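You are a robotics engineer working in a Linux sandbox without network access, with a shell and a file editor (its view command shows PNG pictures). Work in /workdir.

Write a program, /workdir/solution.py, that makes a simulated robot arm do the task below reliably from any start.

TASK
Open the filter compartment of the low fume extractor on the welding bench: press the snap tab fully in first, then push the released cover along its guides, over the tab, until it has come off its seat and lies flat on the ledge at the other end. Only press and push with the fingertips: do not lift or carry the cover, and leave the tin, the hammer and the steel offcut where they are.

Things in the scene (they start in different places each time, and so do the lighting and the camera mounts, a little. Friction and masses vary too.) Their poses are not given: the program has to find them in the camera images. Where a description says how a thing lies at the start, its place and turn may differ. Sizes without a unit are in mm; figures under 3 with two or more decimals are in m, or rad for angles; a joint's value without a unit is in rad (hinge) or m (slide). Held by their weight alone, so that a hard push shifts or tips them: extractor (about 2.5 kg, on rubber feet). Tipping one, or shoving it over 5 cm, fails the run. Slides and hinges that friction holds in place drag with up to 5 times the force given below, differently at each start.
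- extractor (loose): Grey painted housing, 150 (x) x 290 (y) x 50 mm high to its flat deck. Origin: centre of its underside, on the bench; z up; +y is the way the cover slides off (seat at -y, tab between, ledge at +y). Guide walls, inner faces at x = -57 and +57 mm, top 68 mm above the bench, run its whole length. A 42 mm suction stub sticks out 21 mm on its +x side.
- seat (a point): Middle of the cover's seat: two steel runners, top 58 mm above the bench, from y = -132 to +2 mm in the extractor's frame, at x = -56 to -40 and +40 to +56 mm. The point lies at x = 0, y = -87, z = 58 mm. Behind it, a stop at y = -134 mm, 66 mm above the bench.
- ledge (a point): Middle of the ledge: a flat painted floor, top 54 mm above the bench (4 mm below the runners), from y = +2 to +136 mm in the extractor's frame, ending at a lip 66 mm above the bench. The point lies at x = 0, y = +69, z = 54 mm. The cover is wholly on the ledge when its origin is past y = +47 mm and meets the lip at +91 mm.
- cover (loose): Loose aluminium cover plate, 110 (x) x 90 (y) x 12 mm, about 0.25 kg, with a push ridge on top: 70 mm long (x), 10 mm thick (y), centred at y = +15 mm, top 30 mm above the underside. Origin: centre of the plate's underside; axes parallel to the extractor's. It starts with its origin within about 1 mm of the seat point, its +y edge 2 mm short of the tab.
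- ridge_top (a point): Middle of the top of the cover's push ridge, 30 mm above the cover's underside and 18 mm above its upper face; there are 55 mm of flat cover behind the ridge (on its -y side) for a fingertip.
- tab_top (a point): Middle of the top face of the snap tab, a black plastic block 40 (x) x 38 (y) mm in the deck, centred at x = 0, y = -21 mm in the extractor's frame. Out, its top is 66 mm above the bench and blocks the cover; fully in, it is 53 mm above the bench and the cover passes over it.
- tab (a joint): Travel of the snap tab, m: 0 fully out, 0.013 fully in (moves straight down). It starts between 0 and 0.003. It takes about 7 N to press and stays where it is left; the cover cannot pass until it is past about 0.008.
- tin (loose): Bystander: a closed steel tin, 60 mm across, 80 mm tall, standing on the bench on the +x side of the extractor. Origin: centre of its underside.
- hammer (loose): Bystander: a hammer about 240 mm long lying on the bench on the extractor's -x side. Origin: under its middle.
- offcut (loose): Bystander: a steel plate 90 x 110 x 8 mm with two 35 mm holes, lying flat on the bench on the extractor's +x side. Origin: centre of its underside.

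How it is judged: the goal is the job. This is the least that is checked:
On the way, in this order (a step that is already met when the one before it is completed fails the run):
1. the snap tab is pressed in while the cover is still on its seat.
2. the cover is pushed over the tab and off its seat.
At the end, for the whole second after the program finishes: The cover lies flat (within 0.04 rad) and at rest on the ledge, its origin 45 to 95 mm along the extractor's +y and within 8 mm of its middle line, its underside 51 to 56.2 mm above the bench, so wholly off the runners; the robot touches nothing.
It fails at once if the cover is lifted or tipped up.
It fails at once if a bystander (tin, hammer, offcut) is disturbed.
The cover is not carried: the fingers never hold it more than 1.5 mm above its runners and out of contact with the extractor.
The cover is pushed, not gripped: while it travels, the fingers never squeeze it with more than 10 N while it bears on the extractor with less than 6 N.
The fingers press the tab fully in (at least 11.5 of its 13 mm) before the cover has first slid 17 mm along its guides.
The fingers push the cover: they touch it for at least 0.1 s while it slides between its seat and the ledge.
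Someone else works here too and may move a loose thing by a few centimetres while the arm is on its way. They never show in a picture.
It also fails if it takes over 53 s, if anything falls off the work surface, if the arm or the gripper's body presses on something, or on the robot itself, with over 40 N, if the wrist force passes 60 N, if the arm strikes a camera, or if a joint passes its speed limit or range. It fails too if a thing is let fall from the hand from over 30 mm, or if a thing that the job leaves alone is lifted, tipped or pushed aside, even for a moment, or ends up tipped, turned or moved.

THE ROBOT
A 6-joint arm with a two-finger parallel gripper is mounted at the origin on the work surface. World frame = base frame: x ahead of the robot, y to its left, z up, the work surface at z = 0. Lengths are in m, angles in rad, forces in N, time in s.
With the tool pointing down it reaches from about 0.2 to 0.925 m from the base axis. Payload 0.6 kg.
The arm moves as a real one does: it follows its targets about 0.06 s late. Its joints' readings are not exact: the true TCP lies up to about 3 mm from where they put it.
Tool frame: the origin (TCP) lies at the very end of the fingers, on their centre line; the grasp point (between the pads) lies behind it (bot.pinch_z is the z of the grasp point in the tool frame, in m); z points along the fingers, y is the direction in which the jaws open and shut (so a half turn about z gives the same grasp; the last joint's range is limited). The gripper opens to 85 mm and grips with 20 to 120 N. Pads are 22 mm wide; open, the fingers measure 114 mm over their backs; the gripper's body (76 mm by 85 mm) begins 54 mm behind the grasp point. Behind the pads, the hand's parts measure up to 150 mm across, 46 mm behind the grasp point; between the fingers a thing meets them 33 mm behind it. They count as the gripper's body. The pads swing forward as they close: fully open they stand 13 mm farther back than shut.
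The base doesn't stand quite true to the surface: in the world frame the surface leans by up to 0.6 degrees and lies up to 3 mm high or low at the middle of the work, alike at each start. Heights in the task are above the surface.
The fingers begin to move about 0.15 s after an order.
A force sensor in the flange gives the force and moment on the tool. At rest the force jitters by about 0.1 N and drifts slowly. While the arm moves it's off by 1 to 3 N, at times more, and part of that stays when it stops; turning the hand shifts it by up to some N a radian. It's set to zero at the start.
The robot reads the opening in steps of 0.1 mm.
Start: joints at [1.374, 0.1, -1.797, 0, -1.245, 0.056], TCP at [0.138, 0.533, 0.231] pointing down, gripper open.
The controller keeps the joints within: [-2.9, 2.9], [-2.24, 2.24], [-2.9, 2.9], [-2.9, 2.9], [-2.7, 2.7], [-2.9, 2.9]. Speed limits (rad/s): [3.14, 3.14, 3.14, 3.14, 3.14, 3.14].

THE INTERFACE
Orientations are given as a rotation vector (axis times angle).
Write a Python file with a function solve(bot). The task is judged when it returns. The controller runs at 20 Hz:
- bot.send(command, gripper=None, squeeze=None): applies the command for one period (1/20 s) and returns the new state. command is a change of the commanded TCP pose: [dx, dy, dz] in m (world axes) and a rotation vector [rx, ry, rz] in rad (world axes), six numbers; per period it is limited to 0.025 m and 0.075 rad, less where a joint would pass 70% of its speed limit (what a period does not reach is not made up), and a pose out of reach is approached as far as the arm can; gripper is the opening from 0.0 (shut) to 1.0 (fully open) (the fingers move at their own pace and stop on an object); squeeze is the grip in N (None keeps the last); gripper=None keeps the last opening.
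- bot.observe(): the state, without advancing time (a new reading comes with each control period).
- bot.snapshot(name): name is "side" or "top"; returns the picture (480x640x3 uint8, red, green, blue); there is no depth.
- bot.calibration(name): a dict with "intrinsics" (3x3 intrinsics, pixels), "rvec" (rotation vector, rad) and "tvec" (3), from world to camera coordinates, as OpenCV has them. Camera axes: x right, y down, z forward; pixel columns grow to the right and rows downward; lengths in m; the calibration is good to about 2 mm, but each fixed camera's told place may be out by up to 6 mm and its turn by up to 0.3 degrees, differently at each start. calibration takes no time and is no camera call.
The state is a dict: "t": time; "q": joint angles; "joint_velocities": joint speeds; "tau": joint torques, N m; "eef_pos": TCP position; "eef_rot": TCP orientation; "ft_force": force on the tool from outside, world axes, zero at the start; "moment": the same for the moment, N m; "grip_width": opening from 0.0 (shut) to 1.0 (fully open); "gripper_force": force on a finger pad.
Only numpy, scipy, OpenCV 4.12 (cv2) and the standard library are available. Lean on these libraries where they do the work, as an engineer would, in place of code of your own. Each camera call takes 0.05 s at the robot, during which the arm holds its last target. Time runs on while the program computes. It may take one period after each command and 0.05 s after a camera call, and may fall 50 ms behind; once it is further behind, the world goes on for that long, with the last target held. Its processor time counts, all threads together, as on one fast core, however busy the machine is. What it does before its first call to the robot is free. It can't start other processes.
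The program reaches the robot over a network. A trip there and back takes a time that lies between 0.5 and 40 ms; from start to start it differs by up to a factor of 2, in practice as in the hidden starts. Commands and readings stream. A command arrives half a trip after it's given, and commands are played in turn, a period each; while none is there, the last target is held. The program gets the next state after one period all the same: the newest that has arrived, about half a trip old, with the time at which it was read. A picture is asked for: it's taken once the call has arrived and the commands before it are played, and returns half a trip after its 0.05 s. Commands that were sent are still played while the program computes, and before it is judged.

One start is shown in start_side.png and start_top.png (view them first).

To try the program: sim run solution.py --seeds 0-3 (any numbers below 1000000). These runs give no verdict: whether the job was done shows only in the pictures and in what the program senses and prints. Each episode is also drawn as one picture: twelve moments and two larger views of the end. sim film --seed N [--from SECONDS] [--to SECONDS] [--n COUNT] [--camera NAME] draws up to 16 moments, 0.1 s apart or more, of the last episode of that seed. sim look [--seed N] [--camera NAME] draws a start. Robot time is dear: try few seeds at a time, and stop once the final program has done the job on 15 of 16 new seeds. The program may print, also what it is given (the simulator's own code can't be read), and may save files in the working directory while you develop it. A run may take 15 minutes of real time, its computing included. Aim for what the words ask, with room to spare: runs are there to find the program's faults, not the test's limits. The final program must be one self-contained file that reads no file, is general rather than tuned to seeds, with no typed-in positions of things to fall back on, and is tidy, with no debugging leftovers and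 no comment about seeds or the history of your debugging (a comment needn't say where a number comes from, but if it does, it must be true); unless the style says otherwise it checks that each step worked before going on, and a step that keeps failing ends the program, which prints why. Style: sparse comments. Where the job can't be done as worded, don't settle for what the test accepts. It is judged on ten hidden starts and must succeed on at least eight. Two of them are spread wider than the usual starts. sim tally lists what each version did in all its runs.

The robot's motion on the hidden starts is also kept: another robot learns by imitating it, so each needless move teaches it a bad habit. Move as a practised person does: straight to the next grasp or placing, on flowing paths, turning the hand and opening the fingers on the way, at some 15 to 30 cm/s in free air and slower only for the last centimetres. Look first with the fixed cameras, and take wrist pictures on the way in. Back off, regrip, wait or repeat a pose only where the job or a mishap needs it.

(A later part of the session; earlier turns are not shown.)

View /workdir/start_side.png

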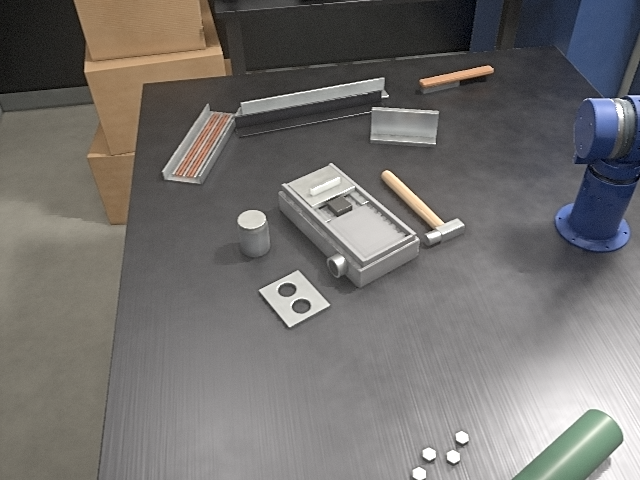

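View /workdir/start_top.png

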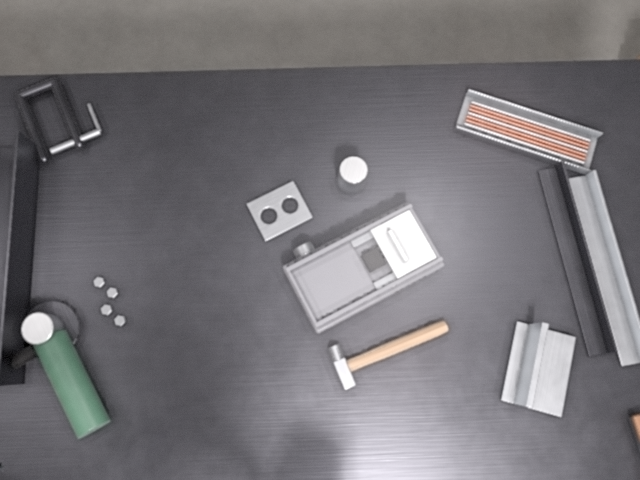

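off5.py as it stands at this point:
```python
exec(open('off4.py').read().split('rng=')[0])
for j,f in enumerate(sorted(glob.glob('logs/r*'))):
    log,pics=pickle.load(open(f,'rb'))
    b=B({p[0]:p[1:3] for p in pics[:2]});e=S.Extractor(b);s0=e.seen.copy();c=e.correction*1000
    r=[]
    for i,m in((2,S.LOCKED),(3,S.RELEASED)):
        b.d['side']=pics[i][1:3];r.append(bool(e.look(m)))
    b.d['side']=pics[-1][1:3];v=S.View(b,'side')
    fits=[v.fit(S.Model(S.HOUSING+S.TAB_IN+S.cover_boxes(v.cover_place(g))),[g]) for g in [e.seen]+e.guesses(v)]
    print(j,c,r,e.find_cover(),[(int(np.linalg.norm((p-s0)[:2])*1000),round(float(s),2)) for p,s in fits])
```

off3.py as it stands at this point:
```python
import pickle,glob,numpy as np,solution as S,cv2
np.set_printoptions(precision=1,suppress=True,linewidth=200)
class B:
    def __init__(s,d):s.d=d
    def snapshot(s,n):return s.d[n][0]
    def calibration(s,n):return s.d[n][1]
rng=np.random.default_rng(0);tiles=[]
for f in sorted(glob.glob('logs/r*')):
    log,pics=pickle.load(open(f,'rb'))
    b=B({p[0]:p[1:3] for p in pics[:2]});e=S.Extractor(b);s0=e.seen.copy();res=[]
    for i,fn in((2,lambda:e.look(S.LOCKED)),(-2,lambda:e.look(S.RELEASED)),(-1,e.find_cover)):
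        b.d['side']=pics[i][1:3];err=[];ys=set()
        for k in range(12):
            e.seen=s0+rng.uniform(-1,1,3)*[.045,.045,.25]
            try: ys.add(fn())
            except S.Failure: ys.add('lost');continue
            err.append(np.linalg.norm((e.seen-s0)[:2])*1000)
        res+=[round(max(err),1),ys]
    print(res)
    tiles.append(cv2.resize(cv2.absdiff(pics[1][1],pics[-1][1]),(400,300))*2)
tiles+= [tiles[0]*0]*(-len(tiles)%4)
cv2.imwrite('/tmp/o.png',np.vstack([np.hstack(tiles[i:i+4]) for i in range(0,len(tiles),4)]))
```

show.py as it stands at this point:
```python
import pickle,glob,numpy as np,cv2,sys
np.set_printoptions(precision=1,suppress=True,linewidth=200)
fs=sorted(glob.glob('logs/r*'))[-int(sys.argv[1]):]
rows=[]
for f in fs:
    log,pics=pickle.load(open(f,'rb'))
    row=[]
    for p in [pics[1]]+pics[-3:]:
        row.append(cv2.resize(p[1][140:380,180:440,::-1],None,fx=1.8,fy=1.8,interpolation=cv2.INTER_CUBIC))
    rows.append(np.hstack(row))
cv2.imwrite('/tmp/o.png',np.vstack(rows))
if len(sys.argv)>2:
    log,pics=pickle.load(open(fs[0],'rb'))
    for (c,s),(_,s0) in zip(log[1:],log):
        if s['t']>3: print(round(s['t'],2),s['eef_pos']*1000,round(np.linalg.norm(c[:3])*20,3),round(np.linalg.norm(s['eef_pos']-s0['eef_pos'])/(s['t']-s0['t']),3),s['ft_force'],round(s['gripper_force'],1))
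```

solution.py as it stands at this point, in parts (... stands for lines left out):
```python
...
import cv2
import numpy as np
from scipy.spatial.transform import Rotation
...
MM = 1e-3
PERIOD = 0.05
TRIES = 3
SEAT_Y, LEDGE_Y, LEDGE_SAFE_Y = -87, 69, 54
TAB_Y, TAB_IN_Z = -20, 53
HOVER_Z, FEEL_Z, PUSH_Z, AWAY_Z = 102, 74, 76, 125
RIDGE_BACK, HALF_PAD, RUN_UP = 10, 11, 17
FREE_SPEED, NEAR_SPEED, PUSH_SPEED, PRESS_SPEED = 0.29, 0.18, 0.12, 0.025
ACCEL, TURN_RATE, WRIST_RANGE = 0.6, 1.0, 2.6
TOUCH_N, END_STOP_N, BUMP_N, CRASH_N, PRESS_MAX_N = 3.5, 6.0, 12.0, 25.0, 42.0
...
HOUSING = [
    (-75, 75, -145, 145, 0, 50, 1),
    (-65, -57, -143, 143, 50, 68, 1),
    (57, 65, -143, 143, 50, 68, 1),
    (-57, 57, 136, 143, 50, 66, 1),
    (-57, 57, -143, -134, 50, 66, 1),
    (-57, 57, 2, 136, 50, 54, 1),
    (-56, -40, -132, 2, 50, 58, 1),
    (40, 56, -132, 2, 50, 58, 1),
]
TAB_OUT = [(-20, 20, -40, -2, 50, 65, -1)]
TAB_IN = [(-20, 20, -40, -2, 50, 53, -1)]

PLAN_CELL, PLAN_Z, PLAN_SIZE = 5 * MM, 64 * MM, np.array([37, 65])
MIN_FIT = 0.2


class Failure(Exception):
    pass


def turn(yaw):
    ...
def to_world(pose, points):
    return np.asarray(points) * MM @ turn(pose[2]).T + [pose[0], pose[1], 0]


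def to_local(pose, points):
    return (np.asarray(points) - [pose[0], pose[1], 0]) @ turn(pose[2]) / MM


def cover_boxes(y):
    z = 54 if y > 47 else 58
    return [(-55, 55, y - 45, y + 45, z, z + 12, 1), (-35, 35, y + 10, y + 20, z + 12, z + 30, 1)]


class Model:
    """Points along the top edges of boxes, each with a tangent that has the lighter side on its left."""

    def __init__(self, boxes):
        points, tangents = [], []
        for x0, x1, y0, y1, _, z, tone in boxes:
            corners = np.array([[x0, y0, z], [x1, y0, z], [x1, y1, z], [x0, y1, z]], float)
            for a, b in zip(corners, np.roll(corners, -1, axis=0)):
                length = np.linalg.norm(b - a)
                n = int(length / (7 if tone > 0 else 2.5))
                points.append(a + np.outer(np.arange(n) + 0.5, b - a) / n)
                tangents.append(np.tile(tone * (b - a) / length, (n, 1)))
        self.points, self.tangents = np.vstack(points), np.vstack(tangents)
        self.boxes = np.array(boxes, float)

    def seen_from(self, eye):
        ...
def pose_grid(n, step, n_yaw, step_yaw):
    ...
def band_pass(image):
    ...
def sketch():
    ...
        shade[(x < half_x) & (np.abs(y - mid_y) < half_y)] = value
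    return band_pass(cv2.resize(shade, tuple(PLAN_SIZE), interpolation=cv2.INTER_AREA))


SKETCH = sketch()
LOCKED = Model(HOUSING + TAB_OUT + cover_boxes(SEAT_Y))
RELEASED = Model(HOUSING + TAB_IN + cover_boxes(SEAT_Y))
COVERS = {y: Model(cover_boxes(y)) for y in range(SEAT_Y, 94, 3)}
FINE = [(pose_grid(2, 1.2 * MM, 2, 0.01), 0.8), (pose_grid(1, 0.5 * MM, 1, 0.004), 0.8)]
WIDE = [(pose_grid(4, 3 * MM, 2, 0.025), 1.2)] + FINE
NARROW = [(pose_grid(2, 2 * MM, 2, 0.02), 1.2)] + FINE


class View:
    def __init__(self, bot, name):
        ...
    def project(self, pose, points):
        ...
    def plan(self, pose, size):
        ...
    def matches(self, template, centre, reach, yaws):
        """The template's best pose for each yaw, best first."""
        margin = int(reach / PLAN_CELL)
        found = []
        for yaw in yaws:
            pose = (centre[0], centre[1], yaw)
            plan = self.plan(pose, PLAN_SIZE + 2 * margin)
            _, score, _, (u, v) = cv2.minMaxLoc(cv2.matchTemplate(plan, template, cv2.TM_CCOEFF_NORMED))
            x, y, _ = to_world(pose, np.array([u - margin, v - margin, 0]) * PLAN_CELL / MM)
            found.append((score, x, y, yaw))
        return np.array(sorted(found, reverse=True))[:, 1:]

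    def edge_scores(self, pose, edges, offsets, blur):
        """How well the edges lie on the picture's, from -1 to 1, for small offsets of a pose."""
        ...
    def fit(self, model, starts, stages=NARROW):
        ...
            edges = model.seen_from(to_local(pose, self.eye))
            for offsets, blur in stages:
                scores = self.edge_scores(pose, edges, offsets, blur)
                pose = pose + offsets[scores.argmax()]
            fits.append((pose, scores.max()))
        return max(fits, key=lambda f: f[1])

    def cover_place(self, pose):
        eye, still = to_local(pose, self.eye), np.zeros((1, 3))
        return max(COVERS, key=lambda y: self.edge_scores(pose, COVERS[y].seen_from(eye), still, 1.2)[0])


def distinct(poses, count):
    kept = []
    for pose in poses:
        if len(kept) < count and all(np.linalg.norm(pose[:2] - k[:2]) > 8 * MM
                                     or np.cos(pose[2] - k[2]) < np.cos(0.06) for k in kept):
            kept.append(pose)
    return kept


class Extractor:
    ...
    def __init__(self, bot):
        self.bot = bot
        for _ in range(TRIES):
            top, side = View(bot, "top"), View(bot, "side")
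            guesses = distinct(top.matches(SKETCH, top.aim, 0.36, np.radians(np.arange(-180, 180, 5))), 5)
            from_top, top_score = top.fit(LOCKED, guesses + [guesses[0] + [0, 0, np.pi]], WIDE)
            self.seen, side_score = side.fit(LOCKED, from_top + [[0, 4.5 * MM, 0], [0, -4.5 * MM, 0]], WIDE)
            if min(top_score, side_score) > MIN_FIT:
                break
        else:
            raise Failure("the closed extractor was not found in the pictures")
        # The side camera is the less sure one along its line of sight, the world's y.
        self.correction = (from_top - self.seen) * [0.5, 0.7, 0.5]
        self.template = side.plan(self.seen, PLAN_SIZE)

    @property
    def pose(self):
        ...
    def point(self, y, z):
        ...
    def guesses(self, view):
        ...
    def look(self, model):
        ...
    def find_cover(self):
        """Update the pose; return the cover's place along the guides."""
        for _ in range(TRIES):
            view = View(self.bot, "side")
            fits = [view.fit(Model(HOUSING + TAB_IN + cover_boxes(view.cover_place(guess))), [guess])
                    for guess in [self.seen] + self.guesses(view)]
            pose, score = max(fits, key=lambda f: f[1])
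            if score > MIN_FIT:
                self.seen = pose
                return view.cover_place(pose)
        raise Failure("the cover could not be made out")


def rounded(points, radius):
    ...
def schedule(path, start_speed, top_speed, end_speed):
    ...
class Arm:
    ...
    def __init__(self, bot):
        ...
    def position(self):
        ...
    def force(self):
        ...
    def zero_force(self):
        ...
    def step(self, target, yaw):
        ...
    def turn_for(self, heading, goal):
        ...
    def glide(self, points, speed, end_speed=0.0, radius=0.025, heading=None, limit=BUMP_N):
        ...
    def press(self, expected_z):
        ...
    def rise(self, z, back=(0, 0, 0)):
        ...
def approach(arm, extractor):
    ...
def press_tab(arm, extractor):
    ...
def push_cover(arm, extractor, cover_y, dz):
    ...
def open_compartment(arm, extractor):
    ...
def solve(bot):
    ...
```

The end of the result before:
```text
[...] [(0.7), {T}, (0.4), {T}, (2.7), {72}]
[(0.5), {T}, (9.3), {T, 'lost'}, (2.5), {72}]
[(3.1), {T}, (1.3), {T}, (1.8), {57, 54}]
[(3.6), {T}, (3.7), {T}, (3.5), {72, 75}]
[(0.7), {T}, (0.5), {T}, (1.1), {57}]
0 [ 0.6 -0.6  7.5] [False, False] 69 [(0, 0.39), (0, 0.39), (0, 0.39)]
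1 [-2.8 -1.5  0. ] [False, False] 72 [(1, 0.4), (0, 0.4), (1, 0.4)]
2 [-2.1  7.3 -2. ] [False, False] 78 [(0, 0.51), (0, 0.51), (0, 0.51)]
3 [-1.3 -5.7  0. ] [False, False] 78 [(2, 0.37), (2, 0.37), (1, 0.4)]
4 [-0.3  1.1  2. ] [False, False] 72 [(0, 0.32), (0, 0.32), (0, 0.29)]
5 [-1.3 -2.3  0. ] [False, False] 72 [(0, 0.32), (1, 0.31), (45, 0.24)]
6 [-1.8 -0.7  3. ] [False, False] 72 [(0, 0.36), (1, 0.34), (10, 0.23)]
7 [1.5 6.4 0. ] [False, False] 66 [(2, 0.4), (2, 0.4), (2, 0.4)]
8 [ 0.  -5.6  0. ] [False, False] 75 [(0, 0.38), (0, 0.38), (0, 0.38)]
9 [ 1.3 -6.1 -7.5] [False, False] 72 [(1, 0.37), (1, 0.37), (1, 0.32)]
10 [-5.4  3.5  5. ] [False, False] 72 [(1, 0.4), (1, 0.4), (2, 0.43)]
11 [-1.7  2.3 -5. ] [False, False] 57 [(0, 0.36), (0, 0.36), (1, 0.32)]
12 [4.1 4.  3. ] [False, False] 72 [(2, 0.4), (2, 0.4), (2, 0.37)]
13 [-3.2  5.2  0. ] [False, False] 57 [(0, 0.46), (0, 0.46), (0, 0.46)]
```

```bash
cd /workdir; sim run solution.py --seeds 200-207
```

```text
seed 200: ran (10.47 s, 0.22 s of it while the program computed)
  peaks (forces smoothed over 0.04 s; joint_speed as a share of its limit): {'wrist_N': 23.78, 'joint_speed': 0.21}
  printed:
    Done: the cover lies on the ledge at y=72 mm.
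seed 201: ran (10.26 s, 0.2 s of it while the program computed)
  peaks (forces smoothed over 0.04 s; joint_speed as a share of its limit): {'wrist_N': 22.86, 'joint_speed': 0.24}
  printed:
    Done: the cover lies on the ledge at y=75 mm.
seed 202: ran (10.5 s, 0.19 s of it while the program computed)
  peaks (forces smoothed over 0.04 s; joint_speed as a share of its limit): {'wrist_N': 24.89, 'joint_speed': 0.27}
  printed:
    Done: the cover lies on the ledge at y=75 mm.
seed 203: ran (10.46 s, 0.2 s of it while the program computed)
  peaks (forces smoothed over 0.04 s; joint_speed as a share of its limit): {'wrist_N': 22.22, 'joint_speed': 0.21}
  printed:
    Done: the cover lies on the ledge at y=75 mm.
seed 204: ran (9.97 s, 0.18 s of it while the program computed)
  peaks (forces smoothed over 0.04 s; joint_speed as a share of its limit): {'wrist_N': 22.27, 'joint_speed': 0.2}
  printed:
    Done: the cover lies on the ledge at y=69 mm.
seed 205: ran (10.02 s, 0.18 s of it while the program computed)
  peaks (forces smoothed over 0.04 s; joint_speed as a share of its limit): {'wrist_N': 26.38, 'joint_speed': 0.21}
  printed:
    Done: the cover lies on the ledge at y=75 mm.
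seed 206: ran (10.11 s, 0.19 s of it while the program computed)
  peaks (forces smoothed over 0.04 s; joint_speed as a share of its limit): {'wrist_N': 24.51, 'joint_speed': 0.22}
  printed:
    Done: the cover lies on the ledge at y=72 mm.
seed 207: ran (10.05 s, 0.2 s of it while the program computed)
  peaks (forces smoothed over 0.04 s; joint_speed as a share of its limit): {'wrist_N': 25.68, 'joint_speed': 0.25}
  printed:
    Done: the cover lies on the ledge at y=75 mm.
seed 200 drawn, picture: /workdir/pics/film_35_200.png
seed 201 drawn, picture: /workdir/pics/film_35_201.png
seed 202 drawn, picture: /workdir/pics/film_35_202.png
seed 203 drawn, picture: /workdir/pics/film_35_203.png
seed 204 drawn, picture: /workdir/pics/film_35_204.png
seed 205 drawn, picture: /workdir/pics/film_35_205.png
seed 206 drawn, picture: /workdir/pics/film_35_206.png
seed 207 drawn, picture: /workdir/pics/film_35_207.png
8 run
```

```bash
cd /workdir; sim run solution.py --seeds 208-215 | grep -v drawn; python - <<'E'
import cv2,glob,numpy as np
t=[]
for s in range(200,216):
    im=cv2.imread(glob.glob(f'pics/film_*_{s}.png')[0])
    a=cv2.resize(im[50:190,70:230],(240,300*7//10),interpolation=cv2.INTER_CUBIC)
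    b=im[675+100:675+380,600+140:600+460]
    a=cv2.resize(im[50:190,70:230],(320,280),interpolation=cv2.INTER_CUBIC)
    x=np.hstack([a,b]);cv2.putText(x,str(s),(5,20),0,.7,(0,255,255),2);t.append(x)
t+=[t[0]*0]*2
cv2.imwrite('/tmp/o.png',np.vstack([np.hstack(t[i:i+3]) for i in range(0,18,3)]))
E
sim tally | tail -4
```

View /tmp/o.png

```text
seed 208: ran (10.47 s, 0.2 s of it while the program computed)
  peaks (forces smoothed over 0.04 s; joint_speed as a share of its limit): {'wrist_N': 21.67, 'joint_speed': 0.23}
  printed:
    Done: the cover lies on the ledge at y=69 mm.
seed 209: ran (9.87 s, 0.19 s of it while the program computed)
  peaks (forces smoothed over 0.04 s; joint_speed as a share of its limit): {'wrist_N': 22.42, 'joint_speed': 0.19}
  printed:
    Done: the cover lies on the ledge at y=66 mm.
seed 210: ran (10.32 s, 0.19 s of it while the program computed)
  peaks (forces smoothed over 0.04 s; joint_speed as a share of its limit): {'wrist_N': 22.28, 'joint_speed': 0.24}
  printed:
    Done: the cover lies on the ledge at y=66 mm.
seed 211: ran (9.96 s, 0.2 s of it while the program computed)
  peaks (forces smoothed over 0.04 s; joint_speed as a share of its limit): {'wrist_N': 20.55, 'joint_speed': 0.27}
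  printed:
    Done: the cover lies on the ledge at y=72 mm.
seed 212: ran (23.42 s, 0.29 s of it while the program computed)
  peaks (forces smoothed over 0.04 s; joint_speed as a share of its limit): {'wrist_N': 50.27, 'joint_speed': 0.31}
  printed:
    The cover is only at y=-84 mm.
    The cover is only at y=-87 mm.
    The cover is only at y=-87 mm.
    Stopped: the cover could not be pushed onto the ledge.
seed 213: ran (10.07 s, 0.21 s of it while the program computed)
  peaks (forces smoothed over 0.04 s; joint_speed as a share of its limit): {'wrist_N': 25.53, 'joint_speed': 0.19}
  printed:
    Done: the cover lies on the ledge at y=72 mm.
seed 214: ran (9.92 s, 0.19 s of it while the program computed)
  peaks (forces smoothed over 0.04 s; joint_speed as a share of its limit): {'wrist_N': 27.03, 'joint_speed': 0.31}
  printed:
    Done: the cover lies on the ledge at y=69 mm.
seed 215: ran (10.32 s, 0.19 s of it while the program computed)
  peaks (forces smoothed over 0.04 s; joint_speed as a share of its limit): {'wrist_N': 23.74, 'joint_speed': 0.32}
  printed:
    Done: the cover lies on the ledge at y=69 mm.
8 run
version 7, fb.py: 1 runs, on seeds 12; peak wrist force 26 N, highest fall 4 mm, largest shift of a thing to be left alone 0 mm
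version 8, fc.py: 1 runs, on seeds 13; peak wrist force 23 N, highest fall 0 mm, largest shift of a thing to be left alone 0 mm
version 9, fb.py: 1 runs, on seeds 14; peak wrist force 47 N, highest fall 0 mm, largest shift of a thing to be left alone 0 mm
version 10, solution.py as it stands: 16 runs, on seeds 200-215; peak wrist force 50 N, highest fall 0 mm, largest shift of a thing to be left alone 0 mm
```

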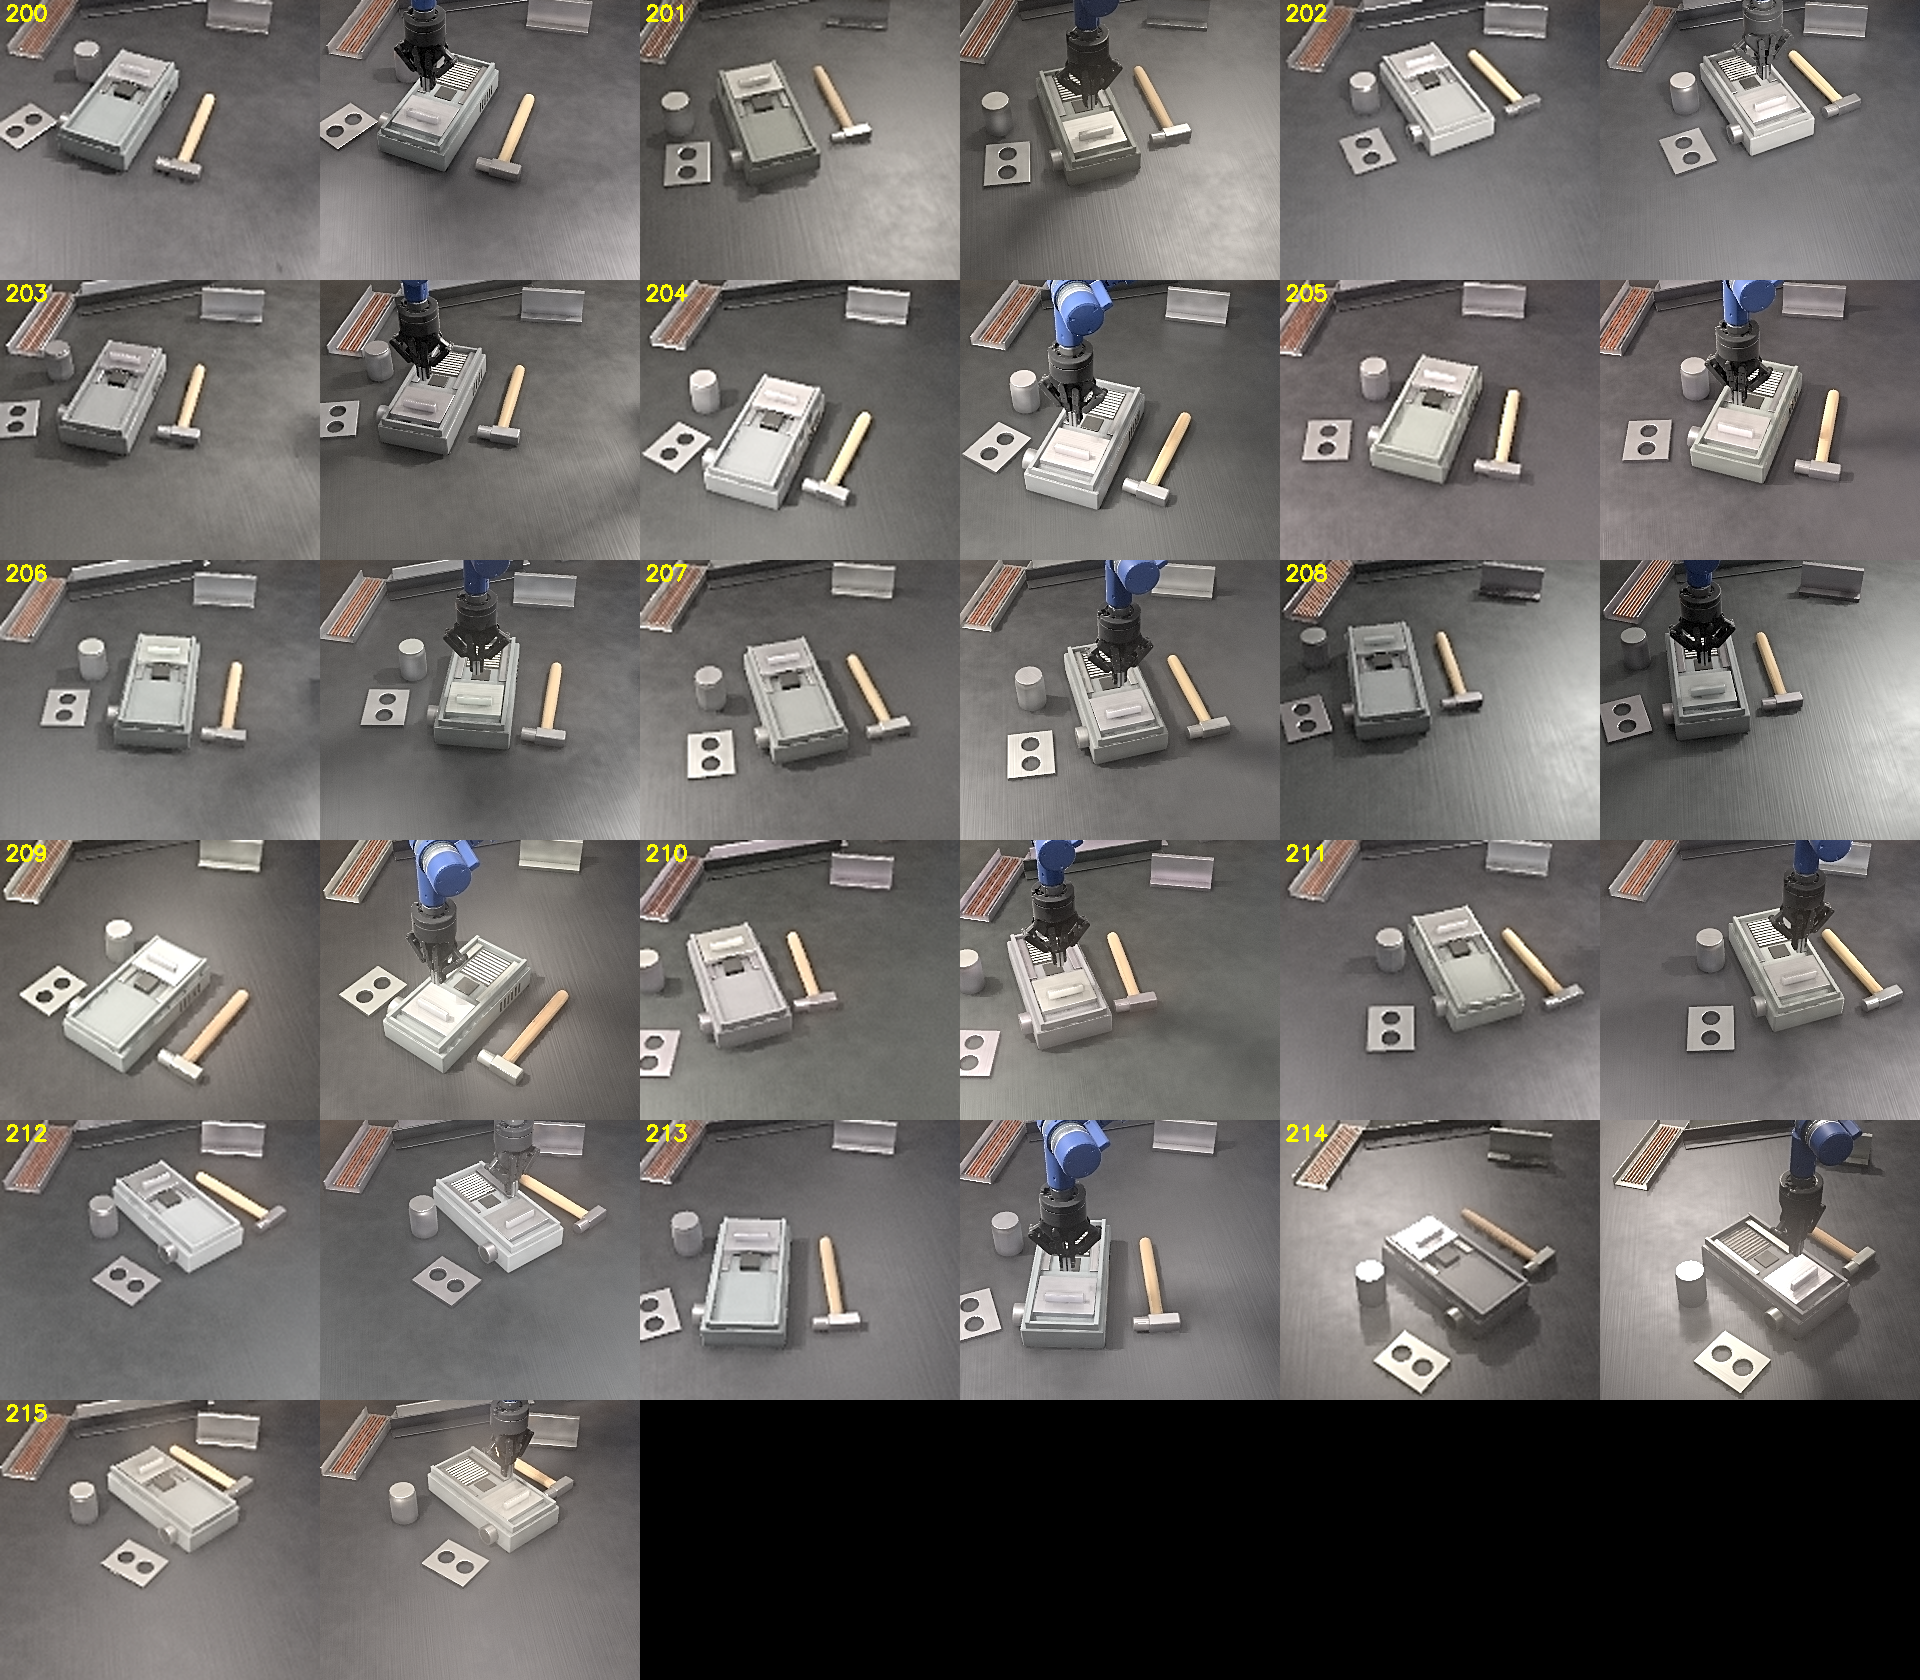

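```bash
cd /workdir; cat solution.py wrap.txt - > dev.py <<'E'
_fc=Extractor.find_cover
def _x(self):
    print(_fc(self)); return 69
Extractor.find_cover=_x
E
sim run dev.py --seeds 212 | grep -v drawn; cat > off6.py <<'E'
exec(open('off4.py').read().split('rng=')[0])
ys=np.array(list(S.COVERS))
def patch(v,pose,y):
    z=66 if y>47 else 70
    x,yy=np.meshgrid(np.arange(-48,49,2.),np.arange(-40,54,2.))
    px=v.project(pose,np.c_[x.ravel(),yy.ravel()+y,np.full(x.size,z)]).astype('f4').reshape(*x.shape,2)
    return S.band_pass(cv2.remap(v.smooth[.8],px,None,cv2.INTER_LINEAR))
tiles=[]
for j,f in enumerate(sorted(glob.glob('logs/r*'))):
    log,pics=pickle.load(open(f,'rb'))
    b=B({p[0]:p[1:3] for p in pics[:2]});e=S.Extractor(b);T=patch(S.View(b,'side'),e.seen,-87)
    for i in [-1]+([-2] if j==10 else [2] if j==12 else []):
        b.d['side']=pics[i][1:3];v=S.View(b,'side');eye=S.to_local(e.seen,v.eye)
        E=np.array([v.edge_scores(e.seen,c.seen_from(eye),np.zeros((1,3)),1.2)[0] for c in S.COVERS.values()])
        N=np.array([cv2.matchTemplate(patch(v,e.seen,y),T,cv2.TM_CCOEFF_NORMED)[0,0] for y in ys])
        o=[]
        for c in(E,N,E+N):
            k=c.argmax();far=abs(ys-ys[k])>10;o.append(f'{ys[k]:4d} {c[k]:.2f} / {ys[far][c[far].argmax()]:4d} {c[far].max():.2f}')
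        print(j,' | '.join(o));tiles.append(np.vstack([T,patch(v,e.seen,ys[k])]))
cv2.imwrite('/tmp/o.png',cv2.resize((np.hstack(tiles)*127+128).astype('u1'),None,fx=2.2,fy=2.2))
E
python off6.py
```

View /tmp/o.png

```text
seed 212: ran (10.3 s, 0.2 s of it while the program computed)
  peaks (forces smoothed over 0.04 s; joint_speed as a share of its limit): {'wrist_N': 24.39, 'joint_speed': 0.31}
  printed:
    look 3.73 [ 0.512 -0.126  0.46 ] [0. 0. 0.]
    73.3:-1 72.0:-0 71.3:0 70.6:0 69.7:0 68.5:-0 67.2:-0 65.9:-1 64.7:10 64.3:12 63.7:12 62.7:12 61.5:11 60.3:11 59.0:12 57.8:11 56.5:12 55.2:11 54.2:11 53.5:11 52.9:11 52.6:22
    look 5.26 [ 0.512 -0.126  0.46 ] [0. 0. 0.]
    -84
    Done: the cover lies on the ledge at y=69 mm.
    scores [0.42, 0.35, 0.32, 0.37, 0.33, 0.33, 0.32]
1 run
0   69 0.29 /   36 0.10 |   69 0.85 /  -75 0.20 |   69 1.15 /   36 0.25
1   72 0.45 /   21 0.13 |   69 0.91 /   42 0.29 |   69 1.28 /   42 0.38
2   78 0.50 /   60 0.16 |   75 0.82 /  -81 0.20 |   75 1.23 /   45 0.15
3   81 0.16 /  -84 0.08 |   78 0.83 /  -75 0.32 |   78 0.89 /   21 0.28
4   72 0.46 /   60 0.23 |   69 0.91 /   39 0.18 |   69 1.33 /   39 0.38
5   72 0.50 /   36 0.23 |   69 0.89 /   93 0.29 |   69 1.37 /   36 0.43
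6   72 0.49 /   39 0.18 |   69 0.93 /   33 0.19 |   69 1.40 /   36 0.37
7   69 0.58 /   57 0.26 |   66 0.86 /   30 0.38 |   66 1.41 /   30 0.63
8   75 0.37 /   42 0.16 |   72 0.85 /  -75 0.26 |   72 1.18 /   42 0.41
9   75 0.42 /   60 0.21 |   69 0.86 /   36 0.20 |   72 1.17 /   39 0.25
10   75 0.36 /   21 0.16 |   72 0.89 /   42 0.26 |   72 1.25 /   39 0.31
10   27 0.31 /   -9 0.19 |   27 0.89 /   57 0.31 |   27 1.20 /  -12 0.44
11   57 0.53 /   93 0.29 |   57 0.95 /   93 0.49 |   57 1.48 /   93 0.78
12   75 0.53 /   60 0.26 |   75 0.86 /   42 0.22 |   75 1.39 /   42 0.38
12  -81 0.50 /  -42 0.31 |  -81 0.94 /   87 0.52 |  -81 1.44 /  -42 0.61
13   57 0.44 /   93 0.24 |   57 0.91 /   93 0.41 |   57 1.35 /   93 0.65
14  -84 0.09 /   72 -0.00 |   69 0.83 /  -75 0.34 |   69 0.73 /  -75 0.25
```

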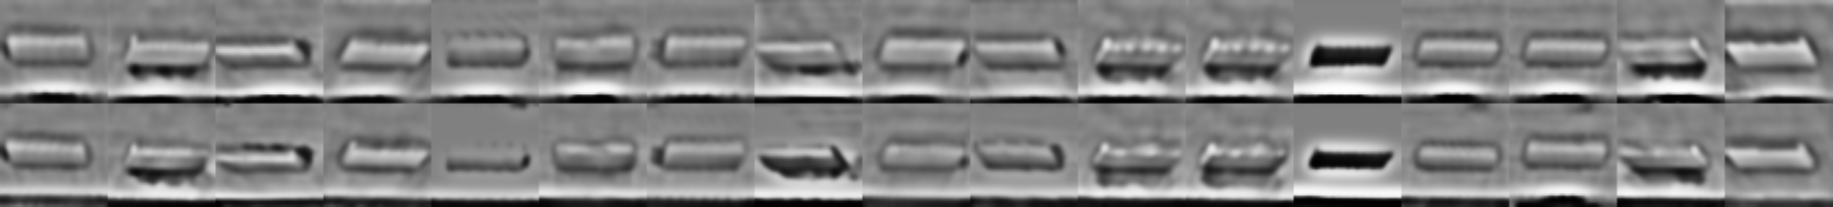

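```bash
cd /workdir; python - <<'E'
s=open('solution.py').read()
def rep(a,b):
    global s
    assert s.count(a)==1,a
    s=s.replace(a,b)
a=s.index('    def cover_place');b=s.index('def distinct')
s=s[:a]+'''    def cover_patch(self, pose, y):
        """The picture of the cover's top and front edge, supposing it lies at y."""
        points = COVER_GRID + [0, y, cover_underside(y)]
        pixels = self.project(pose, points.reshape(-1, 3)).astype(np.float32).reshape(*points.shape[:2], 2)
        return band_pass(cv2.remap(self.smooth[0.8], pixels, None, cv2.INTER_LINEAR))

    def cover_place(self, pose, template):
        """The place along the guides that looks most like the cover, and how like."""
        likeness = {y: cv2.matchTemplate(self.cover_patch(pose, y), template, cv2.TM_CCOEFF_NORMED)[0, 0]
                    for y in range(SEAT_Y, 94, 3)}
        return max(likeness.items(), key=lambda item: item[1])


'''+s[b:]
rep('COVERS = {y: Model(cover_boxes(y)) for y in range(SEAT_Y, 94, 3)}\n','COVER_GRID = np.dstack(np.meshgrid(np.arange(-48, 49, 2), np.arange(-40, 54, 2), 12))\n')
rep('''def cover_boxes(y):
    z = 54 if y > 47 else 58
''','''def cover_underside(y):
    return 54 if y > 47 else 58


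def cover_boxes(y):
    z = cover_underside(y)
''')
rep('MIN_FIT = 0.2','MIN_FIT, MIN_LIKENESS = 0.2, 0.55')
rep('''        self.template = side.plan(self.seen, PLAN_SIZE)
''','''        self.template = side.plan(self.seen, PLAN_SIZE)
        self.cover_template = side.cover_patch(self.seen, SEAT_Y)
''')
a=s.index('            fits = [view.fit(Model');b=s.index('        raise Failure("the cover could not be made')
s=s[:a]+'''            found = []
            for guess in [self.seen] + self.guesses(view):
                y, _ = view.cover_place(guess, self.cover_template)
                pose, score = view.fit(Model(HOUSING + TAB_IN + cover_boxes(y)), [guess])
                y, likeness = view.cover_place(pose, self.cover_template)
                if score > MIN_FIT and likeness > MIN_LIKENESS:
                    found.append((score + likeness, pose, y))
            if found:
                _, self.seen, y = max(found, key=lambda f: f[0])
                return y
'''+s[b:]
rep('''        self.boxes = np.array(boxes, float)
''','''        self.boxes = np.array(boxes, float)
''')
open('solution.py','w').write(s)
E
cat > off5.py <<'E'
exec(open('off4.py').read().split('rng=')[0])
import time
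for j,f in enumerate(sorted(glob.glob('logs/r*'))):
    log,pics=pickle.load(open(f,'rb'))
    b=B({p[0]:p[1:3] for p in pics[:2]});e=S.Extractor(b)
    b.d['side']=pics[-1][1:3];t=time.process_time();print(j,e.find_cover(),round(time.process_time()-t,2),end=' | ')
E
python off5.py; echo; python off3.py | sed 's/np.float64//g; s/np.True_/T/g'; sim run solution.py --seeds 212 | grep -v drawn;  sim run solution.py --seeds 300-307 | grep -v drawn
```

```text
0 69 0.14 | 1 69 0.15 | 2 75 0.15 | 3 72 0.14 | 4 69 0.15 | 5 69 0.15 | 6 69 0.15 | 7 63 0.15 | 8 69 0.15 | 9 66 0.14 | 10 69 0.15 | 11 57 0.14 | 12 72 0.14 | 13 57 0.15 | 14 66 0.14 | 
[(0.3), {T}, (0.4), {T}, (1.2), {66, 69}]
[(1.0), {T}, (0.9), {T}, (3.1), {66, 69}]
[(0.8), {T}, (0.9), {T}, (1.1), {75}]
[(0.6), {T}, (1.8), {T}, (4.5), {72, 75}]
[(1.0), {T}, (1.4), {T}, (1.6), {69}]
[(2.9), {T}, (0.5), {T}, (97.2), {-24, 66, 69}]
[(0.4), {T}, (0.5), {T}, (2.5), {66, 69}]
[(1.8), {T}, (2.6), {T}, (3.1), {63}]
[(0.8), {T}, (0.6), {T}, (2.4), {69}]
[(0.7), {T}, (0.4), {T}, (3.6), {66}]
[(0.5), {T}, (9.3), {T, 'lost'}, (2.5), {69}]
[(3.1), {T}, (1.3), {T}, (1.8), {57, 54}]
[(3.6), {T}, (3.7), {T}, (3.5), {72}]
[(0.7), {T}, (0.5), {T}, (1.1), {57}]
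[(0.8), {T}, (1.8), {T}, (5.0), {66, 63}]
seed 212: ran (10.37 s, 0.28 s of it while the program computed)
  peaks (forces smoothed over 0.04 s; joint_speed as a share of its limit): {'wrist_N': 24.4, 'joint_speed': 0.31}
  printed:
    Done: the cover lies on the ledge at y=66 mm.
1 run
seed 300: ran (9.84 s, 0.31 s of it while the program computed)
  peaks (forces smoothed over 0.04 s; joint_speed as a share of its limit): {'wrist_N': 28.11, 'joint_speed': 0.23}
  printed:
    Done: the cover lies on the ledge at y=66 mm.
seed 301: ran (10.37 s, 0.29 s of it while the program computed)
  peaks (forces smoothed over 0.04 s; joint_speed as a share of its limit): {'wrist_N': 23.29, 'joint_speed': 0.3}
  printed:
    Done: the cover lies on the ledge at y=66 mm.
seed 302: ran (9.84 s, 0.31 s of it while the program computed)
  peaks (forces smoothed over 0.04 s; joint_speed as a share of its limit): {'wrist_N': 26.33, 'joint_speed': 0.24}
  printed:
    Done: the cover lies on the ledge at y=66 mm.
seed 303: ran (10.49 s, 0.29 s of it while the program computed)
  peaks (forces smoothed over 0.04 s; joint_speed as a share of its limit): {'wrist_N': 24.6, 'joint_speed': 0.23}
  printed:
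    Done: the cover lies on the ledge at y=69 mm.
seed 304: ran (10.05 s, 0.28 s of it while the program computed)
  peaks (forces smoothed over 0.04 s; joint_speed as a share of its limit): {'wrist_N': 23.56, 'joint_speed': 0.24}
  printed:
    Done: the cover lies on the ledge at y=72 mm.
seed 305: ran (10.36 s, 0.28 s of it while the program computed)
  peaks (forces smoothed over 0.04 s; joint_speed as a share of its limit): {'wrist_N': 22.06, 'joint_speed': 0.23}
  printed:
    Done: the cover lies on the ledge at y=72 mm.
seed 306: ran (10.65 s, 0.3 s of it while the program computed)
  peaks (forces smoothed over 0.04 s; joint_speed as a share of its limit): {'wrist_N': 23.06, 'joint_speed': 0.3}
  printed:
    Done: the cover lies on the ledge at y=69 mm.
seed 307: ran (10.39 s, 0.28 s of it while the program computed)
  peaks (forces smoothed over 0.04 s; joint_speed as a share of its limit): {'wrist_N': 24.45, 'joint_speed': 0.3}
  printed:
    Done: the cover lies on the ledge at y=69 mm.
8 run
```

```bash
cd /workdir; sim run solution.py --seeds 308-315 | grep -v drawn; python - <<'E'
import cv2,glob,numpy as np
t=[]
for s in range(300,316):
    im=cv2.imread(glob.glob(f'pics/film_*_{s}.png')[0])
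    b=im[675+100:675+380,600+140:600+460]
    a=cv2.resize(im[50:190,70:230],(320,280),interpolation=cv2.INTER_CUBIC)
    x=np.hstack([a,b]);cv2.putText(x,str(s),(5,20),0,.7,(0,255,255),2);t.append(x)
t+=[t[0]*0]*2
cv2.imwrite('/tmp/o.png',np.vstack([np.hstack(t[i:i+3]) for i in range(0,18,3)]))
E
sim tally | tail -3; grep -n '#' solution.py; awk 'length>120' solution.py; wc -l solution.py
```

View /tmp/o.png

```text
seed 308: ran (10.31 s, 0.31 s of it while the program computed)
  peaks (forces smoothed over 0.04 s; joint_speed as a share of its limit): {'wrist_N': 17.96, 'joint_speed': 0.21}
  printed:
    Done: the cover lies on the ledge at y=72 mm.
seed 309: ran (10.07 s, 0.3 s of it while the program computed)
  peaks (forces smoothed over 0.04 s; joint_speed as a share of its limit): {'wrist_N': 25.42, 'joint_speed': 0.25}
  printed:
    Done: the cover lies on the ledge at y=66 mm.
seed 310: ran (9.57 s, 0.32 s of it while the program computed)
  peaks (forces smoothed over 0.04 s; joint_speed as a share of its limit): {'wrist_N': 25.02, 'joint_speed': 0.26}
  printed:
    Done: the cover lies on the ledge at y=69 mm.
seed 311: ran (10.23 s, 0.31 s of it while the program computed)
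  peaks (forces smoothed over 0.04 s; joint_speed as a share of its limit): {'wrist_N': 24.7, 'joint_speed': 0.26}
  printed:
    Done: the cover lies on the ledge at y=72 mm.
seed 312: ran (10.02 s, 0.3 s of it while the program computed)
  peaks (forces smoothed over 0.04 s; joint_speed as a share of its limit): {'wrist_N': 26.67, 'joint_speed': 0.24}
  printed:
    Done: the cover lies on the ledge at y=63 mm.
seed 313: ran (10.19 s, 0.33 s of it while the program computed)
  peaks (forces smoothed over 0.04 s; joint_speed as a share of its limit): {'wrist_N': 26.79, 'joint_speed': 0.22}
  printed:
    Done: the cover lies on the ledge at y=72 mm.
seed 314: ran (10.12 s, 0.3 s of it while the program computed)
  peaks (forces smoothed over 0.04 s; joint_speed as a share of its limit): {'wrist_N': 23.36, 'joint_speed': 0.23}
  printed:
    Done: the cover lies on the ledge at y=72 mm.
seed 315: ran (9.7 s, 0.3 s of it while the program computed)
  peaks (forces smoothed over 0.04 s; joint_speed as a share of its limit): {'wrist_N': 23.29, 'joint_speed': 0.26}
  printed:
    Done: the cover lies on the ledge at y=66 mm.
8 run
version 10, solution.py: 16 runs, on seeds 200-215; peak wrist force 50 N, highest fall 0 mm, largest shift of a thing to be left alone 0 mm
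version 11, dev.py: 1 runs, on seeds 212; peak wrist force 24 N, highest fall 0 mm, largest shift of a thing to be left alone 0 mm
version 12, solution.py as it stands: 17 runs, on seeds 212,300-315; peak wrist force 28 N, highest fall 0 mm, largest shift of a thing to be left alone 0 mm
25:# Boxes: x0, x1, y0, y1, z0, z1, and +1 or -1 for a light or dark top.
223:        # The side camera is the less sure one along its line of sight, the world's y.
397:            # The fingers caught the cover's edge, so the extractor lies further along than it looks.
440 solution.py
```

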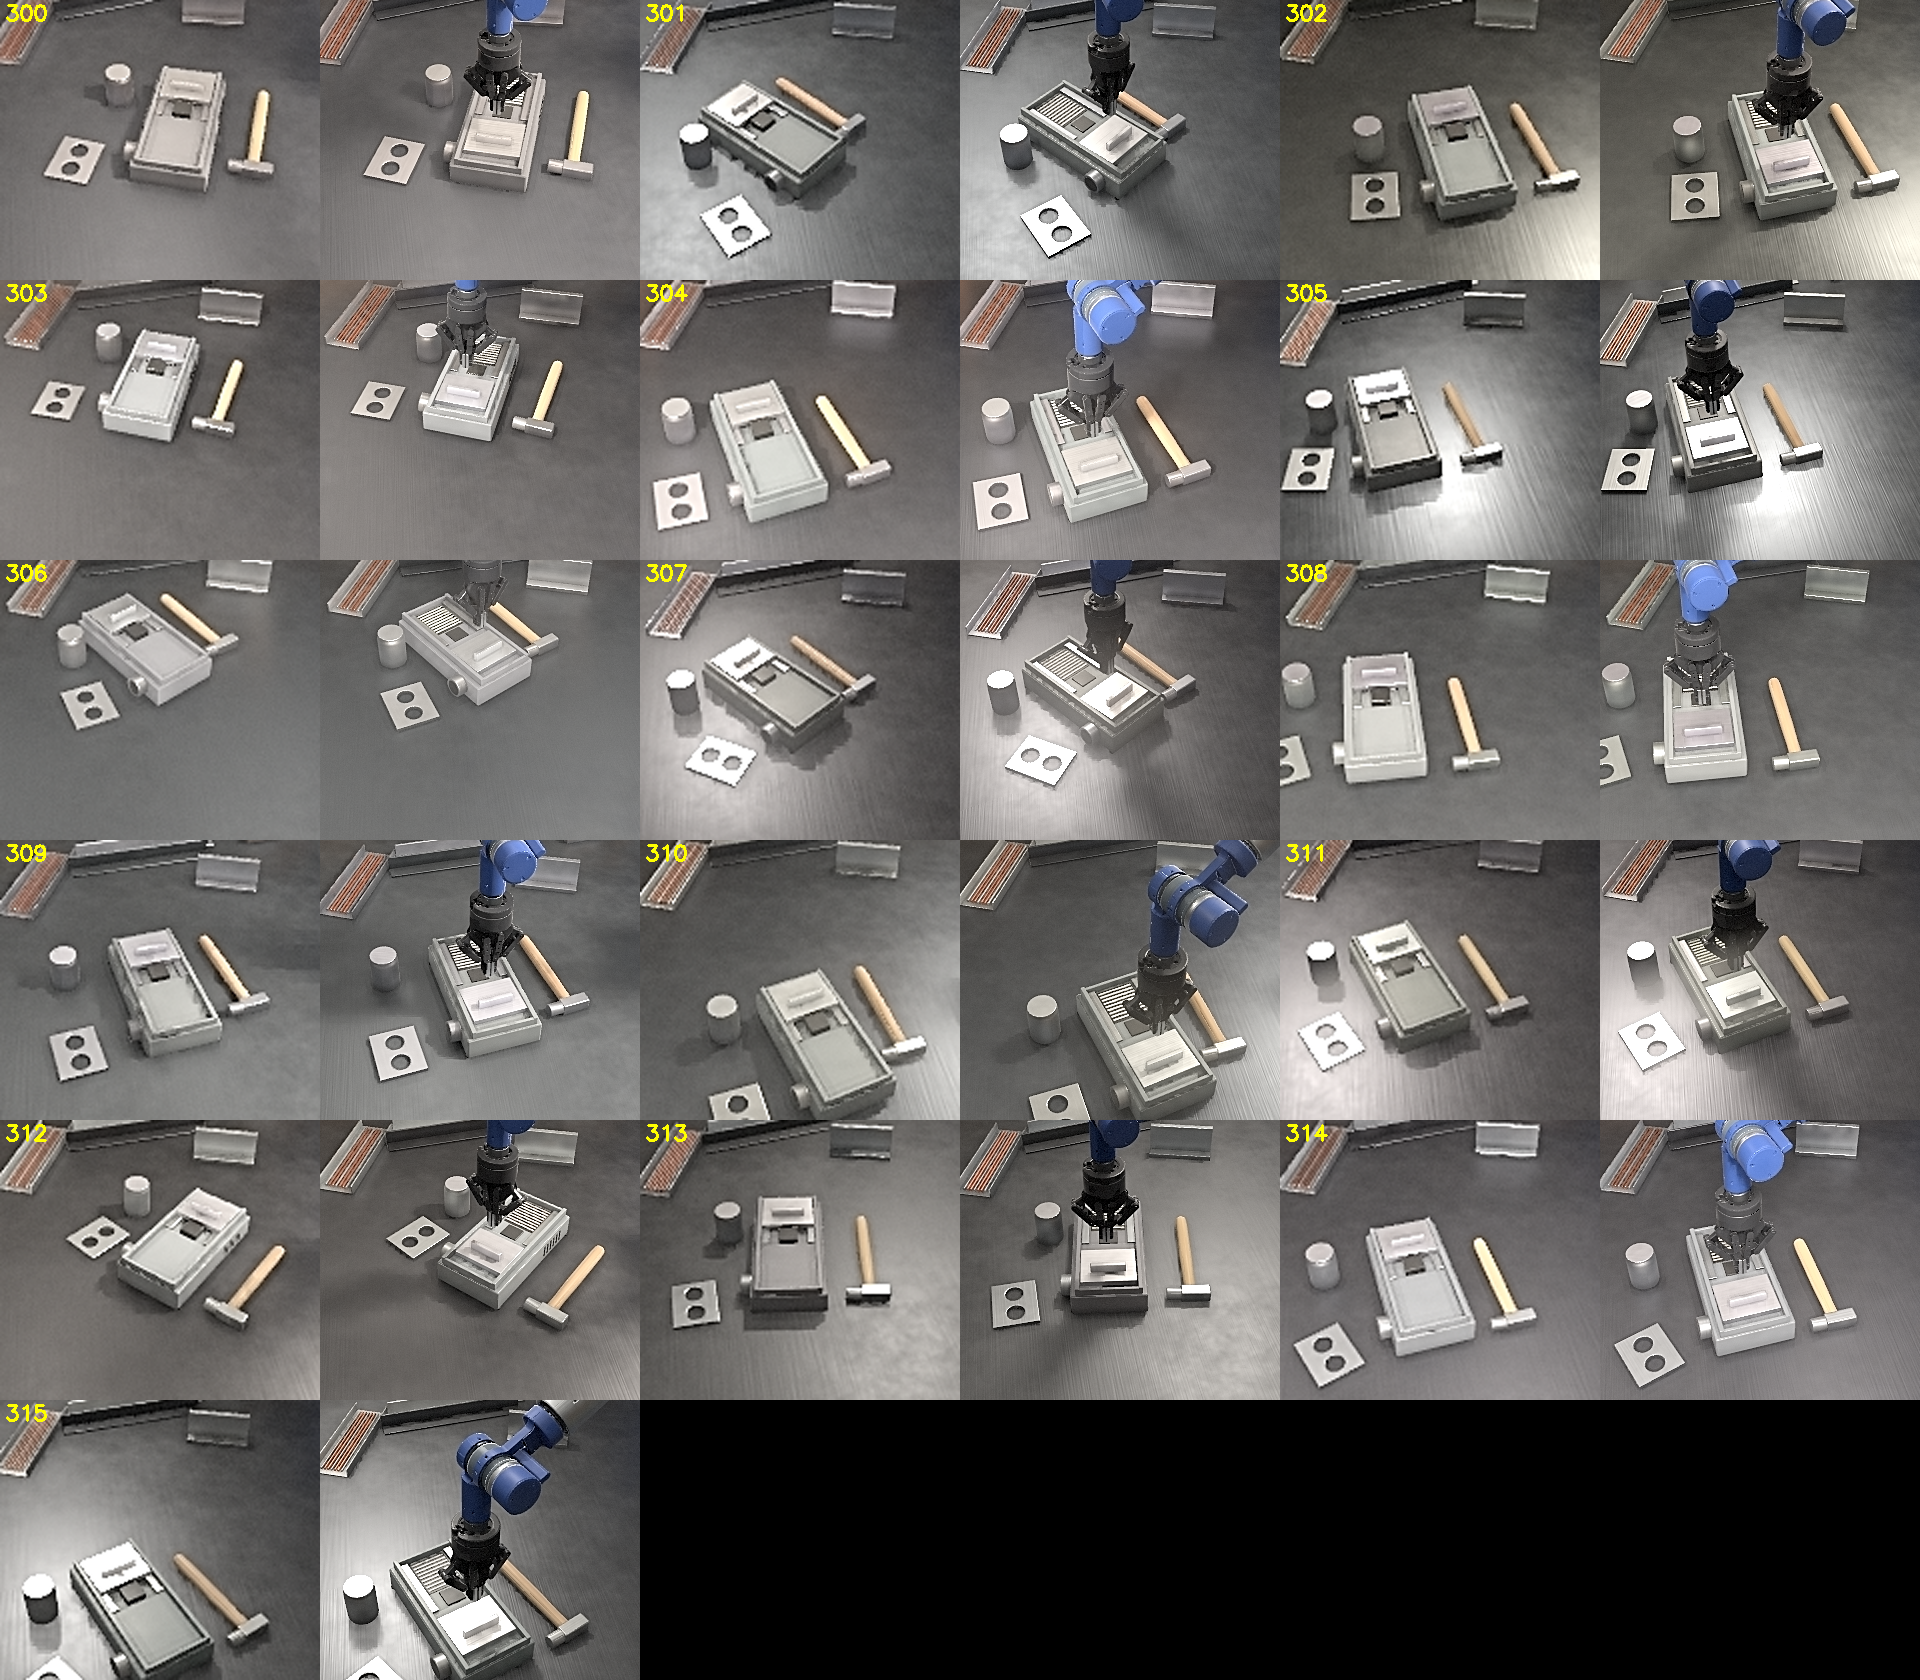

